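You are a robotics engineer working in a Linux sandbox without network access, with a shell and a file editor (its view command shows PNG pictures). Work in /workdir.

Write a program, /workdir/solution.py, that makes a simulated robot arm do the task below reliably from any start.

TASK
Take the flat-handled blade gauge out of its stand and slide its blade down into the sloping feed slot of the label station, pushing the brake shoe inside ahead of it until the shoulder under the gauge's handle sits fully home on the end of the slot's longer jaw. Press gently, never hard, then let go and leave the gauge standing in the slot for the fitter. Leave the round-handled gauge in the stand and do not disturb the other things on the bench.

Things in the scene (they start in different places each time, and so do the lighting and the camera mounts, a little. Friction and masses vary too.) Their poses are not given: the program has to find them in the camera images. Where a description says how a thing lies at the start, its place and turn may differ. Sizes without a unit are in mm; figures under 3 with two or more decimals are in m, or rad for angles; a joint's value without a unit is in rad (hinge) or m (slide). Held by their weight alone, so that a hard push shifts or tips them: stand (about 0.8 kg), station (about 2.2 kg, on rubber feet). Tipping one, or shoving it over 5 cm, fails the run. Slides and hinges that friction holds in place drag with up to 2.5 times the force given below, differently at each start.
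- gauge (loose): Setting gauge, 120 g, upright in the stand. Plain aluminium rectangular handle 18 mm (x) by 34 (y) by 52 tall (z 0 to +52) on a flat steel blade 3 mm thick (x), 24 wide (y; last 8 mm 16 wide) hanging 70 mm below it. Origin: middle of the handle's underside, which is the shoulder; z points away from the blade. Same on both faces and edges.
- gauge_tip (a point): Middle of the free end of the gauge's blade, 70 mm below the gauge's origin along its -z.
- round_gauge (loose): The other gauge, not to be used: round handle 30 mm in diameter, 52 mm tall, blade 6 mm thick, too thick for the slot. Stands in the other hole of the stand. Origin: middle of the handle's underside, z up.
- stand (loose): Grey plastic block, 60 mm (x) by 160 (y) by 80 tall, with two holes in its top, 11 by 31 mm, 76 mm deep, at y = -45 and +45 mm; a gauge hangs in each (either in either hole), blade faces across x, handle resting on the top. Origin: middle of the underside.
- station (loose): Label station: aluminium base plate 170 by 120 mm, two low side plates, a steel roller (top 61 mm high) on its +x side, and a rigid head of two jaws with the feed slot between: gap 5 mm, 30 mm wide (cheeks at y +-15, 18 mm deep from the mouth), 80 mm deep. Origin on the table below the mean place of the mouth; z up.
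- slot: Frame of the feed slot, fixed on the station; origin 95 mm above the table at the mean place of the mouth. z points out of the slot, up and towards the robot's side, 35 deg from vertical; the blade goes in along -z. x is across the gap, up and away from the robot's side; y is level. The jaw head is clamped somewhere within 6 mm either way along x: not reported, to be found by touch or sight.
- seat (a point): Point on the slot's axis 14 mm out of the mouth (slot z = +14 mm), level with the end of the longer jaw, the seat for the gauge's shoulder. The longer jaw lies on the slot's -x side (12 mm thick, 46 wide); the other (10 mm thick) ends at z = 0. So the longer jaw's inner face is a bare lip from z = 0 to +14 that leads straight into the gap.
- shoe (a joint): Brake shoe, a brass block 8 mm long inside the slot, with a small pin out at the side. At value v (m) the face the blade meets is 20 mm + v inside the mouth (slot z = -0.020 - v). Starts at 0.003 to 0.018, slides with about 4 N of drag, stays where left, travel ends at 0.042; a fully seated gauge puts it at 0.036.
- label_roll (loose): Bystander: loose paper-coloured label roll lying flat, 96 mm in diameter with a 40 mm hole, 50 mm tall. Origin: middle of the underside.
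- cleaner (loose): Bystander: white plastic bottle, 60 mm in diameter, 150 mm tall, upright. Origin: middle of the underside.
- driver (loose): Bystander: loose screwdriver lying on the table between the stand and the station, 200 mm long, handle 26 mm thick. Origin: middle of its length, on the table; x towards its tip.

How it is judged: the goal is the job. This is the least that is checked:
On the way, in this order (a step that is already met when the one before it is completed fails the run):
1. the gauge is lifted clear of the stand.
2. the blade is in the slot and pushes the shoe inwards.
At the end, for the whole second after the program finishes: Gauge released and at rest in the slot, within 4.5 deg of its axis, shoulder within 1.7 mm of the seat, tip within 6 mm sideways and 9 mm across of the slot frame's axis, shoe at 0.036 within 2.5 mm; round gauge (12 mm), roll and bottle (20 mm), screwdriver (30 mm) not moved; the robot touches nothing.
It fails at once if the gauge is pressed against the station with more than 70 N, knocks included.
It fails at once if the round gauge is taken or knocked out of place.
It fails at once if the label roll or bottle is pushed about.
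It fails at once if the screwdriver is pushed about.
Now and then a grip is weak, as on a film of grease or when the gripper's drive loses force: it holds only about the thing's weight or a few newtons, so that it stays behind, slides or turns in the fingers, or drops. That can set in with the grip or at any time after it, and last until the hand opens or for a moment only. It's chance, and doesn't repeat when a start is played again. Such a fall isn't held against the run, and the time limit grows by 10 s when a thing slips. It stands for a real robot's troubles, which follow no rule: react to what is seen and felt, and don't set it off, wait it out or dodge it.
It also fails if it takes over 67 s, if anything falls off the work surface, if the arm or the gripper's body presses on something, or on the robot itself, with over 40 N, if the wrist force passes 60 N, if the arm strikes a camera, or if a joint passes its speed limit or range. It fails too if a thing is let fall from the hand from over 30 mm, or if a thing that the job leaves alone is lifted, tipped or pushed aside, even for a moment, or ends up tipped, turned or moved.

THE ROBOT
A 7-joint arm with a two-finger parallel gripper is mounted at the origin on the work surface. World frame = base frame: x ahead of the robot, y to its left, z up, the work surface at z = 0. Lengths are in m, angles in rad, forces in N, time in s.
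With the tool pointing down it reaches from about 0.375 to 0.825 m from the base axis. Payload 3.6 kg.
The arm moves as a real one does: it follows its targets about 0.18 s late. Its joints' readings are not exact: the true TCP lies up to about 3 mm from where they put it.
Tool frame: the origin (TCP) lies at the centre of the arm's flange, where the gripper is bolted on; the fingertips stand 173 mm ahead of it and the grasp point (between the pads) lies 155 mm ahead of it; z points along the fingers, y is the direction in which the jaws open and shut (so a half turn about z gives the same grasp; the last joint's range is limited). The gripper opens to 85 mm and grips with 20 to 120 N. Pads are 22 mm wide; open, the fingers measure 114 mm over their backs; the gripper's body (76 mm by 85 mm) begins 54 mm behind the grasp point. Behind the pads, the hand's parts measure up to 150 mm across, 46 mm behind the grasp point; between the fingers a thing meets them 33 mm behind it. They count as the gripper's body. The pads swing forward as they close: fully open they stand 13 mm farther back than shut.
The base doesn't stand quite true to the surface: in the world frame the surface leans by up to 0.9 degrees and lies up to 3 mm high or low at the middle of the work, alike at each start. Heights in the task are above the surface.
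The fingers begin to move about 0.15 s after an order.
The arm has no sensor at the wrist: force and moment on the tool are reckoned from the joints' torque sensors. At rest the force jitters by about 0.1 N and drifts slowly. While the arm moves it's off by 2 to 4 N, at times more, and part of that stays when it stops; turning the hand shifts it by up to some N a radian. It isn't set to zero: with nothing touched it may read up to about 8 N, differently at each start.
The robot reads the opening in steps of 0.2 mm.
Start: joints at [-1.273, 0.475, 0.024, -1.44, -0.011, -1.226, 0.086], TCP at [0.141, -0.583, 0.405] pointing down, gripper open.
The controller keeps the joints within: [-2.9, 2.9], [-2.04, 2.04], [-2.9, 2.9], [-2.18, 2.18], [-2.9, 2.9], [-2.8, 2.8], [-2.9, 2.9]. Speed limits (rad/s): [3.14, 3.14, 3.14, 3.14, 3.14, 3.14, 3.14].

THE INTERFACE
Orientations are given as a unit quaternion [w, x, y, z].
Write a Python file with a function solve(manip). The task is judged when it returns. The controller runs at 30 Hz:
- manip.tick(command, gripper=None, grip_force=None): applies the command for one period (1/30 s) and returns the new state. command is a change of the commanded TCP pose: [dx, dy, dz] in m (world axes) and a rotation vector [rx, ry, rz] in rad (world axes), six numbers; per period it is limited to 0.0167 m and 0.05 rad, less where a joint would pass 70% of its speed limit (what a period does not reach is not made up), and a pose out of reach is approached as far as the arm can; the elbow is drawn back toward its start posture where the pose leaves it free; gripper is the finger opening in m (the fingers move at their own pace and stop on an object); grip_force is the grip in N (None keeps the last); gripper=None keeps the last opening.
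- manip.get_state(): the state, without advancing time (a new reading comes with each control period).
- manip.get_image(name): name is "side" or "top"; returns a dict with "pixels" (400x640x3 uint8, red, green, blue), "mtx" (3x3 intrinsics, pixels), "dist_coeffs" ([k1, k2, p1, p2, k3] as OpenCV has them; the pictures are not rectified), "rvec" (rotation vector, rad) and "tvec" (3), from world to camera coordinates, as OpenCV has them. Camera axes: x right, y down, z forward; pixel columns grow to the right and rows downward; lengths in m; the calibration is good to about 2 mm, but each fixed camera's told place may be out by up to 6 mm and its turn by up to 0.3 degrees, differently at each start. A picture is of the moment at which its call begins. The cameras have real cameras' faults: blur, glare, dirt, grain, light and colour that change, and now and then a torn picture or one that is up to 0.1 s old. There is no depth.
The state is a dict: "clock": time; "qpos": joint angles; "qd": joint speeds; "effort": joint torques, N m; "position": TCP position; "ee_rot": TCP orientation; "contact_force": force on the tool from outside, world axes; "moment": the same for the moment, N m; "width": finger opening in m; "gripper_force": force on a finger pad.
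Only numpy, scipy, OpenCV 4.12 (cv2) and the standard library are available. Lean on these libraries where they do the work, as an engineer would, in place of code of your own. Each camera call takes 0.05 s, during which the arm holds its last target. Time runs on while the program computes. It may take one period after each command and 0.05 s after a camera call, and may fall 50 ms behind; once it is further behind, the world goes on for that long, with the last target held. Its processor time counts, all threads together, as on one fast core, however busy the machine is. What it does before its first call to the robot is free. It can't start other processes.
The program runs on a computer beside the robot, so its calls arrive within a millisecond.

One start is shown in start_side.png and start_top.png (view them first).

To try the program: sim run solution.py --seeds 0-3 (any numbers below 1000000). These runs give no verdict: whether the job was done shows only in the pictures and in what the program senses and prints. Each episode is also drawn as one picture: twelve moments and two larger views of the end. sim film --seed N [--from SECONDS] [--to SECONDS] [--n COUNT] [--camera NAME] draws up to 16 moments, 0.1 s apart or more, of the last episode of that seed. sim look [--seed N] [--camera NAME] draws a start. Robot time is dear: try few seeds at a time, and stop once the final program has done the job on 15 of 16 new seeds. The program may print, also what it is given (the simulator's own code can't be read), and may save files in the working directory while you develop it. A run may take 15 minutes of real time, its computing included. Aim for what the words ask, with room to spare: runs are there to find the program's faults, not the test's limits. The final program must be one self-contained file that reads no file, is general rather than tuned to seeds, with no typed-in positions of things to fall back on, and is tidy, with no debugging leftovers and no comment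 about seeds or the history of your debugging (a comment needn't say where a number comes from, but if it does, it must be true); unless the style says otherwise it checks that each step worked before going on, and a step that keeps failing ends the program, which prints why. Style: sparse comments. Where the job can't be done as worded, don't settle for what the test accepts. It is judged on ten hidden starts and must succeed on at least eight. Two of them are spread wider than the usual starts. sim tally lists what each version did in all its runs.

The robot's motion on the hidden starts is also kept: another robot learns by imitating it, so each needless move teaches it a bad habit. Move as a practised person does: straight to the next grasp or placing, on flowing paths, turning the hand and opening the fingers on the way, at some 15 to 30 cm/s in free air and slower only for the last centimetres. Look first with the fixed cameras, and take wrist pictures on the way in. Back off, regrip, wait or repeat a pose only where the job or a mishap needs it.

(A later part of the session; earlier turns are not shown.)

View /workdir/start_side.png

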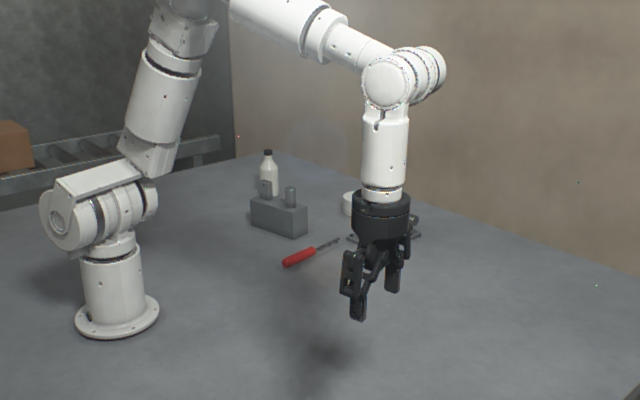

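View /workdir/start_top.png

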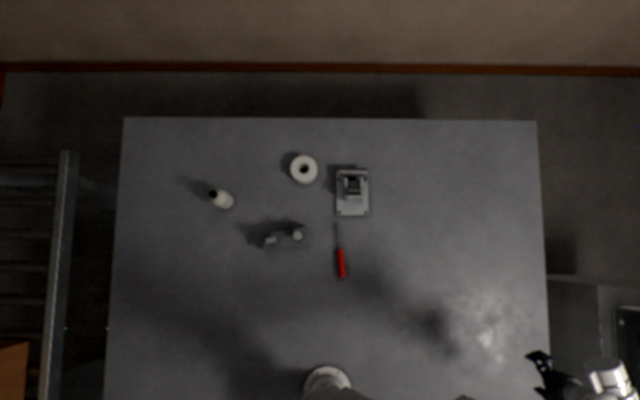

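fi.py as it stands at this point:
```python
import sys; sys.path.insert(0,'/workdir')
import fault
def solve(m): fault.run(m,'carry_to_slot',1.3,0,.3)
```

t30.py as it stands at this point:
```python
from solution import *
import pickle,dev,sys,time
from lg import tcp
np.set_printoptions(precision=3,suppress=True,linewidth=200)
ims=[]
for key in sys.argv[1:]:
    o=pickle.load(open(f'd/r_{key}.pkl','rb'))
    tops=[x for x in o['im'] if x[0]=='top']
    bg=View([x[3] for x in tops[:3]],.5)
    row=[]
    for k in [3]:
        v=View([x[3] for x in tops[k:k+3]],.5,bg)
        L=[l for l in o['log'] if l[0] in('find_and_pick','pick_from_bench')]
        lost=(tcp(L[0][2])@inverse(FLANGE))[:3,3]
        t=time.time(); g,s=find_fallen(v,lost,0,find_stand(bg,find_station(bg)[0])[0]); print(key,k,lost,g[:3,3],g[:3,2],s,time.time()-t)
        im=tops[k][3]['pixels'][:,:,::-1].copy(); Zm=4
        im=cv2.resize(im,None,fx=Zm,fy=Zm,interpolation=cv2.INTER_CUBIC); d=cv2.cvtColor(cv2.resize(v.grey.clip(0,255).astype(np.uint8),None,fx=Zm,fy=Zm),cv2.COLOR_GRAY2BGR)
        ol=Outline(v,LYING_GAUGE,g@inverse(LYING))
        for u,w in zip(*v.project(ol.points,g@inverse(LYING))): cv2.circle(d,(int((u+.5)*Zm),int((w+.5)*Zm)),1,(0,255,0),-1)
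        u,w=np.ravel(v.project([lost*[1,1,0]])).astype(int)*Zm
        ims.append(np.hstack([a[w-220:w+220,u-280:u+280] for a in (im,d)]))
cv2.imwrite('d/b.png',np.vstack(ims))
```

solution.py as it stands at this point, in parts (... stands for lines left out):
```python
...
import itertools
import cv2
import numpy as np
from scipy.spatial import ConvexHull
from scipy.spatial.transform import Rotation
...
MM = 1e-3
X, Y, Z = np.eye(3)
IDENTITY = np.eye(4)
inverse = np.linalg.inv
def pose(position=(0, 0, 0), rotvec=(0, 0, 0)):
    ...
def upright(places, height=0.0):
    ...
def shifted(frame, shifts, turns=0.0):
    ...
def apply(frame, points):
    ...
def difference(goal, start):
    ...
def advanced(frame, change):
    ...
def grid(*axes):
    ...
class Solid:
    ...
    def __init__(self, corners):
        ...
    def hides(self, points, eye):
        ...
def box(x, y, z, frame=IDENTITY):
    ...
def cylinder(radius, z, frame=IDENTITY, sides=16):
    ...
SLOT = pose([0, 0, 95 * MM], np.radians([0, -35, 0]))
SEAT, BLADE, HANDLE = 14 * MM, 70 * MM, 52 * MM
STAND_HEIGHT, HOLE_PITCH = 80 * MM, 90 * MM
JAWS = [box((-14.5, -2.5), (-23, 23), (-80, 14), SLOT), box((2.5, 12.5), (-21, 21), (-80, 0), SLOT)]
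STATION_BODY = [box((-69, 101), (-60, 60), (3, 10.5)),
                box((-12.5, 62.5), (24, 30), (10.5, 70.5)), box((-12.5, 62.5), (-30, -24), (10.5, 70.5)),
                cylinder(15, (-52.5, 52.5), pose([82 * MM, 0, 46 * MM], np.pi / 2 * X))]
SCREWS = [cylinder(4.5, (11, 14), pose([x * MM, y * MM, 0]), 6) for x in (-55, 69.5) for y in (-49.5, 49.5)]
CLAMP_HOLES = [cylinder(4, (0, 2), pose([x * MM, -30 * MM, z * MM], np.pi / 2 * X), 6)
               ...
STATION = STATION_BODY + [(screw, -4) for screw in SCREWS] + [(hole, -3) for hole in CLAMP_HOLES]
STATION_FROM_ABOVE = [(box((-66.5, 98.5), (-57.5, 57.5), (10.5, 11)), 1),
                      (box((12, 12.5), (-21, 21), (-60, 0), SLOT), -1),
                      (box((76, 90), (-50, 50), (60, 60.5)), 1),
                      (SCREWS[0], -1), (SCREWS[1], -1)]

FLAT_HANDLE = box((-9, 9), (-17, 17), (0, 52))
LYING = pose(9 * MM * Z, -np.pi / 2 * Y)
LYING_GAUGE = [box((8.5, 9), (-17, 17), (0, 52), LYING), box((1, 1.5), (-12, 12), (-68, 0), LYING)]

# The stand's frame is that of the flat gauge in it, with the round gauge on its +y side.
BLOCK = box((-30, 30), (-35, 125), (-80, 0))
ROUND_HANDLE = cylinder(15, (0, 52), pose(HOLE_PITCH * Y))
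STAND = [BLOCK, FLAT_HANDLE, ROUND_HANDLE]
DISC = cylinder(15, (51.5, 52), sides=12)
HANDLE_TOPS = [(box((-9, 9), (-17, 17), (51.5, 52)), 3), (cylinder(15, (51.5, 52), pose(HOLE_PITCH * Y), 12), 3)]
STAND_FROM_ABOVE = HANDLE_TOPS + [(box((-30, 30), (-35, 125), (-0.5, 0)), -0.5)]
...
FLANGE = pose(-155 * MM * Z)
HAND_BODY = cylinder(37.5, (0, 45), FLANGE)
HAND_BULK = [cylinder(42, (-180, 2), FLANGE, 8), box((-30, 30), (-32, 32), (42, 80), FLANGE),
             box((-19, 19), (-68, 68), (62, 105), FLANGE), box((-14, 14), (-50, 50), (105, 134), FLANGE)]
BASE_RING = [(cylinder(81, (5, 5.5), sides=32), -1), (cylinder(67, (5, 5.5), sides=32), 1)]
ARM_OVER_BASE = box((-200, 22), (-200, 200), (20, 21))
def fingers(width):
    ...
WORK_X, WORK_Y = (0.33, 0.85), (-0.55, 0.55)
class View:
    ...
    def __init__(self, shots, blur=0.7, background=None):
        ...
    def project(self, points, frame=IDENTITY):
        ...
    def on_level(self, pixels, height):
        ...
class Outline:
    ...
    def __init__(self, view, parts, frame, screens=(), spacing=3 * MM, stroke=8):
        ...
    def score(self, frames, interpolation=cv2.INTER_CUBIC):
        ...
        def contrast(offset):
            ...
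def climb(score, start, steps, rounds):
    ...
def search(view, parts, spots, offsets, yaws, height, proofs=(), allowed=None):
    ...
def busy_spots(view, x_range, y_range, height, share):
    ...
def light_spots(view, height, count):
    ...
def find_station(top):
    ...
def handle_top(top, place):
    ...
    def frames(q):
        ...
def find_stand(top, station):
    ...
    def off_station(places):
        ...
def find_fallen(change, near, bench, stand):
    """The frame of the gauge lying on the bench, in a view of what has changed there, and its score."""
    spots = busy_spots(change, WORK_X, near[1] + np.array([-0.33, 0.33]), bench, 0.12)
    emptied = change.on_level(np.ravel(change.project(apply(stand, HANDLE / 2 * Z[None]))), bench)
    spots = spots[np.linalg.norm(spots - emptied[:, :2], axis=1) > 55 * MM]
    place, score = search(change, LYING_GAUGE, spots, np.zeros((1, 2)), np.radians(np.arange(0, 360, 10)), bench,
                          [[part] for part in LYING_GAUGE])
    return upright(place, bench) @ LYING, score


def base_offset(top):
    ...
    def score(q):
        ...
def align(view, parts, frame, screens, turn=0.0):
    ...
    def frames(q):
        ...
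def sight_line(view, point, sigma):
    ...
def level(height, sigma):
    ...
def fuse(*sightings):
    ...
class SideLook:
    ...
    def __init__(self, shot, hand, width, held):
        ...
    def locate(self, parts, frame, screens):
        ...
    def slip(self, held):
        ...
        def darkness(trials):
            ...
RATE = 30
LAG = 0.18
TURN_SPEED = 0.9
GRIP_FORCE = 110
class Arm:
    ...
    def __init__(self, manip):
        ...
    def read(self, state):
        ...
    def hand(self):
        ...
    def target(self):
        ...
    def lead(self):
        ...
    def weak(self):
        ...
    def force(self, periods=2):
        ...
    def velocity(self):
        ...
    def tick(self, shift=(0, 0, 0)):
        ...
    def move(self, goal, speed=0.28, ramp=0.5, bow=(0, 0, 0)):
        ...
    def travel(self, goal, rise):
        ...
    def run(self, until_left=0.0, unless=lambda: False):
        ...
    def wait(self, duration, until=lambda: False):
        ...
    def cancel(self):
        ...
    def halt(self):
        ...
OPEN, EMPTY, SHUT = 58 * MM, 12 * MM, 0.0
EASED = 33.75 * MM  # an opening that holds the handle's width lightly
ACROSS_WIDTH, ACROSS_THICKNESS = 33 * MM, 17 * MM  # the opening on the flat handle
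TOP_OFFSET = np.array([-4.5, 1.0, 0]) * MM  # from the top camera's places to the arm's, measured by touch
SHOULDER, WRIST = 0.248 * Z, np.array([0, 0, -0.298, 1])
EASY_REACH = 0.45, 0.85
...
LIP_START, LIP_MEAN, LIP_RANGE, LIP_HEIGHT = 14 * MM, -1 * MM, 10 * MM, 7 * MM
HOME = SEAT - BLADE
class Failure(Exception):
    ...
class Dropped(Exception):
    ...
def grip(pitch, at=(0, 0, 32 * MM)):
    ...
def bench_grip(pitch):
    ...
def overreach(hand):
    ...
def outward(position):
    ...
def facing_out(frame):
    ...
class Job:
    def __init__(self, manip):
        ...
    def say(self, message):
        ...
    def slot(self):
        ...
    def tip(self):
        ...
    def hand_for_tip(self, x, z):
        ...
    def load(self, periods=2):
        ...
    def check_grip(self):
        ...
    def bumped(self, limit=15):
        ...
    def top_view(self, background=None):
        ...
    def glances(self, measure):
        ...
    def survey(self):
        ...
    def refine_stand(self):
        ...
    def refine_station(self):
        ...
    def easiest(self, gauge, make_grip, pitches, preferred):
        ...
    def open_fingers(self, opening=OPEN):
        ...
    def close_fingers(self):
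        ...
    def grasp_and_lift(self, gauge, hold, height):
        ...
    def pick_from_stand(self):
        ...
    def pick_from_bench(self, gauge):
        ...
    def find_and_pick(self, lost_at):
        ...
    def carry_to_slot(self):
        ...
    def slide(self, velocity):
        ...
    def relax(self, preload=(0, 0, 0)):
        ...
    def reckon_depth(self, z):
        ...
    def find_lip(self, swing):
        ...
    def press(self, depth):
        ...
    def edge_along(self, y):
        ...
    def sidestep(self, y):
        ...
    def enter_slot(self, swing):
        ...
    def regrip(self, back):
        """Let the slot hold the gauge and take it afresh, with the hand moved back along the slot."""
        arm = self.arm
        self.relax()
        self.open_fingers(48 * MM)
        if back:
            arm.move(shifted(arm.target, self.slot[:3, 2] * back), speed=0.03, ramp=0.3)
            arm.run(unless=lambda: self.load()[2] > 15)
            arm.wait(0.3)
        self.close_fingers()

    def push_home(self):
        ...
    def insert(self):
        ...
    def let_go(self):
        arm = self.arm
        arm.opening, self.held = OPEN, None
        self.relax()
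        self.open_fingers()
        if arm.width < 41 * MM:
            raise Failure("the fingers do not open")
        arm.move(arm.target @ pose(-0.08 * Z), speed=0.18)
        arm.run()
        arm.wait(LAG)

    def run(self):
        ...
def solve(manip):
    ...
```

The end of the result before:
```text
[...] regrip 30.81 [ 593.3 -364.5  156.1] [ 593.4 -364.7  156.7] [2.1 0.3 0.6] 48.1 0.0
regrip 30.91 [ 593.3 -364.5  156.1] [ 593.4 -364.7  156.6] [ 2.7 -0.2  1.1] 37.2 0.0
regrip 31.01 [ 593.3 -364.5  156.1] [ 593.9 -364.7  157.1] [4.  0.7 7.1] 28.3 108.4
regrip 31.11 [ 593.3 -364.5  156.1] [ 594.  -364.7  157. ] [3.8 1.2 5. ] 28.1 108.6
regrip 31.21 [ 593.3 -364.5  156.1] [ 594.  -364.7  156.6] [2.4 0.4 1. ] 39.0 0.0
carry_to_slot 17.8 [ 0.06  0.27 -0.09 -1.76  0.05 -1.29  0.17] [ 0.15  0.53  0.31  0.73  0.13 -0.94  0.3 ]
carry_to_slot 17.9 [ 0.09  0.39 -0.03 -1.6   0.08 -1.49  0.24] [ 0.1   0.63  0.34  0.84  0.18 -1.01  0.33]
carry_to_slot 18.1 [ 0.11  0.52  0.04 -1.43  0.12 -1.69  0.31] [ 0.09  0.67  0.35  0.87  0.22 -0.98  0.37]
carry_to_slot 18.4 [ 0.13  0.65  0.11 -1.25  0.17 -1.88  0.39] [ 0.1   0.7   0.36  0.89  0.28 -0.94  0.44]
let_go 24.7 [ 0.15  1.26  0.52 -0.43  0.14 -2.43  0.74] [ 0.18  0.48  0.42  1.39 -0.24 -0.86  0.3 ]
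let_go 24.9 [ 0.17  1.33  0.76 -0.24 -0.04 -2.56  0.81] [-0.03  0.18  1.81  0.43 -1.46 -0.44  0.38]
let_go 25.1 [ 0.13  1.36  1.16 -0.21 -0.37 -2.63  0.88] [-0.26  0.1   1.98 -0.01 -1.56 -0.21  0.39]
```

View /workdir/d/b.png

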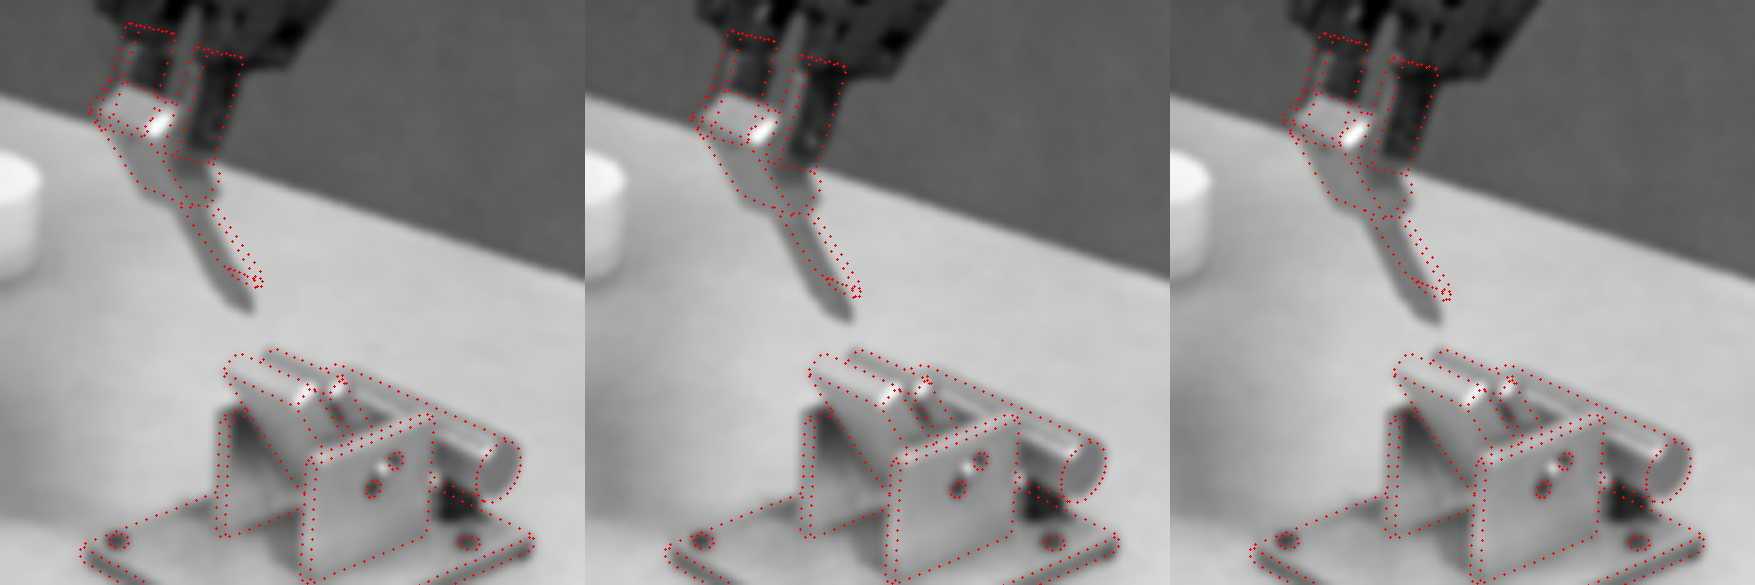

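```bash
cd /workdir && python - <<'E'
s=open('solution.py').read()
def rep(a,b):
    global s
    assert s.count(a)==1,(s.count(a),a)
    s=s.replace(a,b)
rep('''        """Let the slot hold the gauge and take it afresh, with the hand moved back along the slot."""''','''        """Let the slot hold the gauge and take it afresh, centred on the handle and so far back along it."""''')
rep('''        if back:
            arm.move(shifted(arm.target, self.slot[:3, 2] * back), speed=0.03, ramp=0.3)
''','''        off_centre = inverse(self.held)[:3, 3] * [1, 1, 0]
        change = back * Z - off_centre
        if np.linalg.norm(change) > 4 * MM:
            self.held = self.held @ pose(off_centre)
            arm.move(shifted(arm.target, self.slot[:3, :3] @ change), speed=0.03, ramp=0.3)
''')
rep("arm.move(arm.target @ pose(-0.08 * Z), speed=0.18)","arm.move(shifted(arm.target, 0.08 * self.slot[:3, 2]), speed=0.18)")
open('solution.py','w').write(s)
E
sim run fi.py --seeds 16; sim run solution.py --seeds 20-23
```

```text
seed 16: ran (12.87 s, 0.3 s of it while the program computed)
  peaks (forces smoothed over 0.04 s; joint_speed as a share of its limit): {'wrist_N': 6.93, 'joint_speed': 0.16}
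  printed:
    fault over 8.2
      8.6 s  the gauge is not in the fingers
     11.6 s  stopped: the gauge is seen neither lying on the bench nor in the stand
    key 609811
seed 16 drawn, picture: /workdir/pics/film_45_16.png
1 run
seed 20: ran (17.78 s, 0.2 s of it while the program computed)
  peaks (forces smoothed over 0.04 s; joint_speed as a share of its limit): {'wrist_N': 19.85, 'joint_speed': 0.18}
  printed:
     15.2 s  seated with 19 N, -0.4 mm from the expected depth
     16.5 s  done: the gauge stands in the slot
seed 21: ran (15.41 s, 0.23 s of it while the program computed)
  peaks (forces smoothed over 0.04 s; joint_speed as a share of its limit): {'wrist_N': 18.45, 'joint_speed': 0.26}
  printed:
     12.8 s  seated with 19 N, +1.0 mm from the expected depth
     14.1 s  done: the gauge stands in the slot
seed 22: ran (15.07 s, 0.22 s of it while the program computed)
  peaks (forces smoothed over 0.04 s; joint_speed as a share of its limit): {'wrist_N': 18.38, 'joint_speed': 0.38}
  printed:
     12.4 s  seated with 20 N, -0.5 mm from the expected depth
     13.8 s  done: the gauge stands in the slot
seed 23: ran (14.94 s, 0.19 s of it while the program computed)
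  peaks (forces smoothed over 0.04 s; joint_speed as a share of its limit): {'wrist_N': 18.09, 'joint_speed': 0.25}
  printed:
     12.3 s  seated with 19 N, +2.4 mm from the expected depth
     13.6 s  done: the gauge stands in the slot
seed 20 drawn, picture: /workdir/pics/film_49_20.png
seed 21 drawn, picture: /workdir/pics/film_49_21.png
seed 22 drawn, picture: /workdir/pics/film_49_22.png
seed 23 drawn, picture: /workdir/pics/film_49_23.png
4 run
```

View /workdir/pics/film_45_16.png

View /workdir/pics/film_49_22.png

```bash
cd /workdir && python t30.py 609811
```

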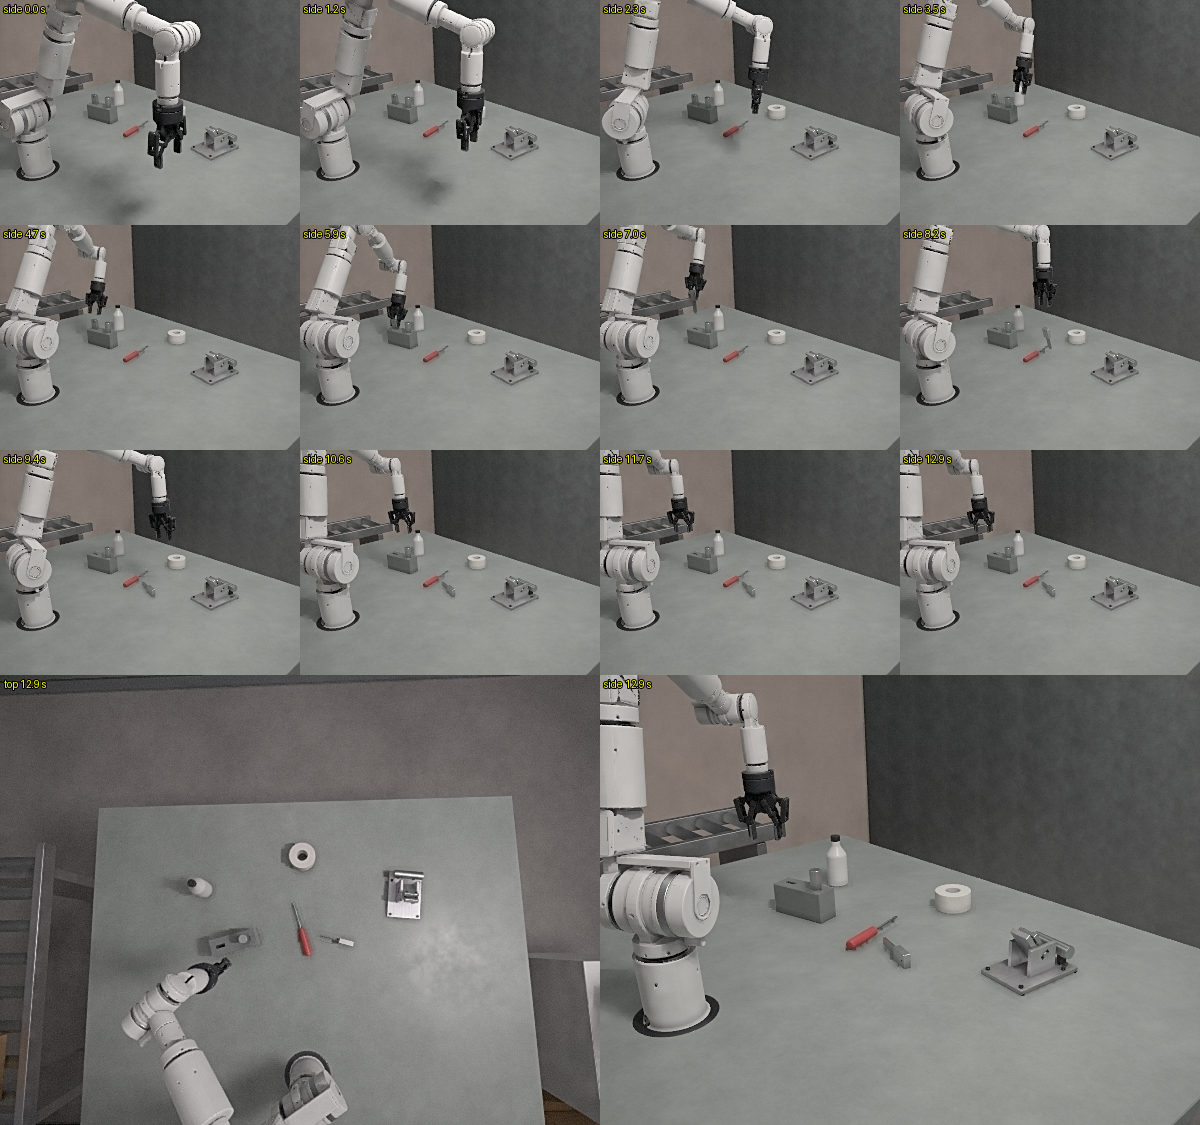

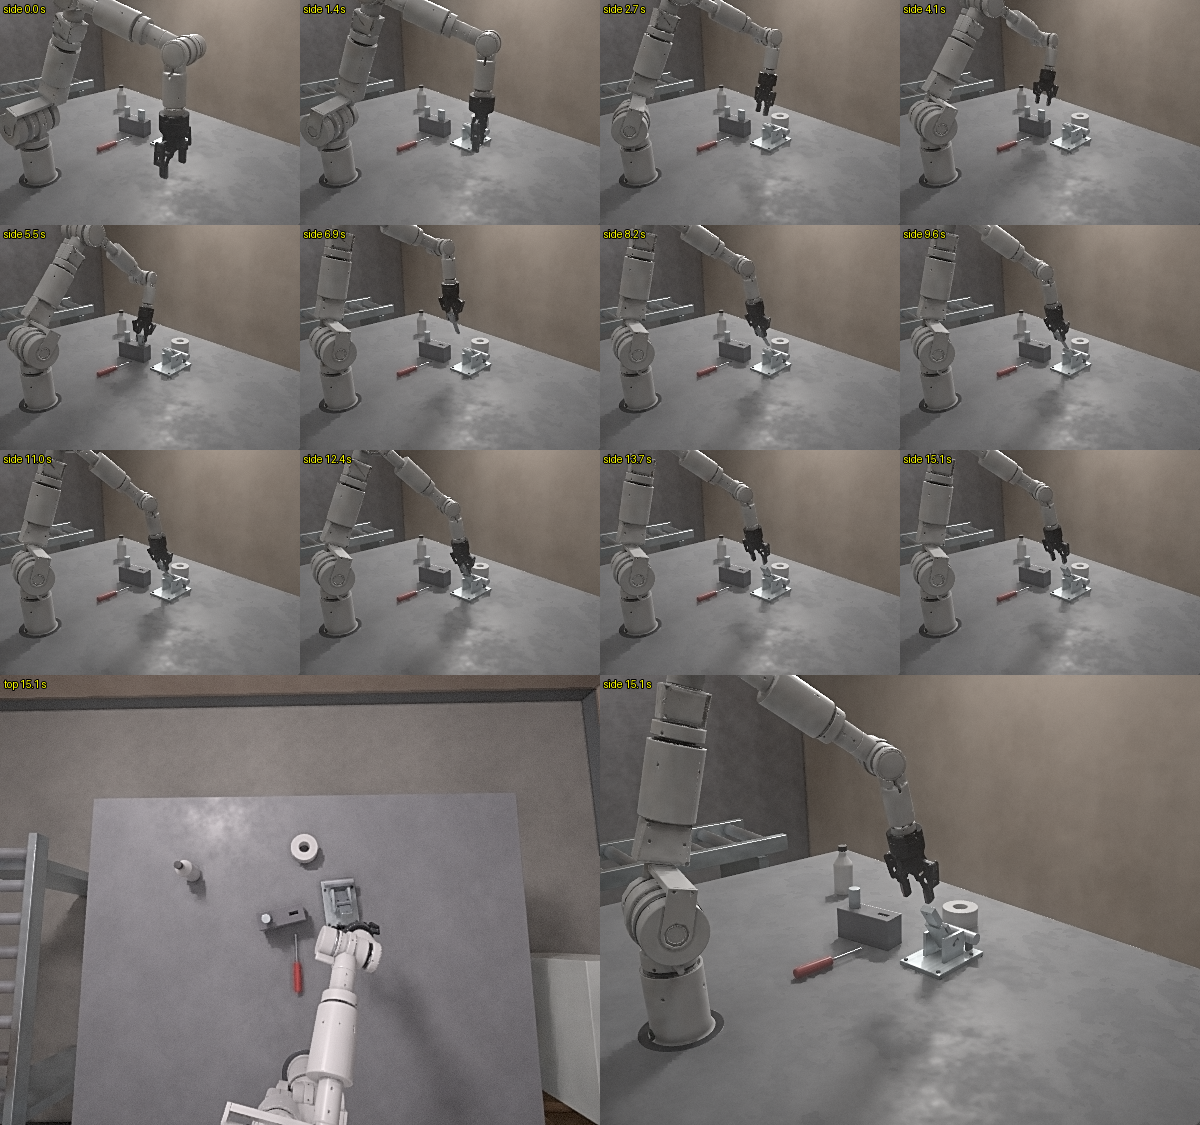

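```text
609811 3 [ 0.544 -0.142  0.268] [ 0.462 -0.13   0.009] [-0.237 -0.972  0.   ] 1.1145781899906755 0.42572498321533203
```

```bash
cd /workdir && python - <<'E'
s=open('solution.py').read()
def rep(a,b):
    global s
    assert s.count(a)==1,(s.count(a),a)
    s=s.replace(a,b)
rep('''LYING_GAUGE = [box((8.5, 9), (-17, 17), (0, 52), LYING), box((1, 1.5), (-12, 12), (-68, 0), LYING)]
''','''GAUGE_ON_FACE = [box((8.5, 9), (-17, 17), (0, 52), LYING), box((1, 1.5), (-12, 12), (-68, 0), LYING)]
GAUGE_ON_EDGE = [box((24.5, 25), (-9, 9), (0, 52), LYING), box((19.5, 20), (-2, 2), (-66, 0), LYING)]
''')
rep('''    place, score = search(change, LYING_GAUGE, spots, np.zeros((1, 2)), np.radians(np.arange(0, 360, 10)), bench,
                          [[part] for part in LYING_GAUGE])
''','''    yaws = np.radians(np.arange(0, 360, 10))
    place, score = max((search(change, model, spots, np.zeros((1, 2)), yaws, bench, [[part] for part in model])
                        for model in (GAUGE_ON_FACE, GAUGE_ON_EDGE)), key=lambda f: f[1])
''')
rep('''    """The frame of the gauge lying on the bench, in a view of what has changed there, and its score."""''',
'''    """The frame of the fallen gauge, as if on its face, in a view of what has changed on the bench; its score."""''')
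open('solution.py','w').write(s)
E
sed -i 's/LYING_GAUGE/GAUGE_ON_EDGE/' t30.py; python t30.py 609811 586519 589208 598674
```

View /workdir/d/b.png

```text
609811 3 [ 0.544 -0.142  0.268] [ 0.464 -0.129  0.009] [-0.347 -0.938  0.   ] 1.3129819325376006 0.5486335754394531
586519 3 [ 0.545 -0.008  0.274] [ 0.429 -0.08   0.009] [-0.981 -0.193  0.   ] 1.4383470923212323 0.5235285758972168
589208 3 [ 0.527 -0.227  0.282] [ 0.492 -0.344  0.009] [-0.785  0.62   0.   ] 0.8538331767196389 0.46337413787841797
598674 3 [ 0.562 -0.122  0.235] [ 0.543 -0.015  0.009] [-0.763 -0.647  0.   ] 1.9058187640606334 0.5074093341827393
```

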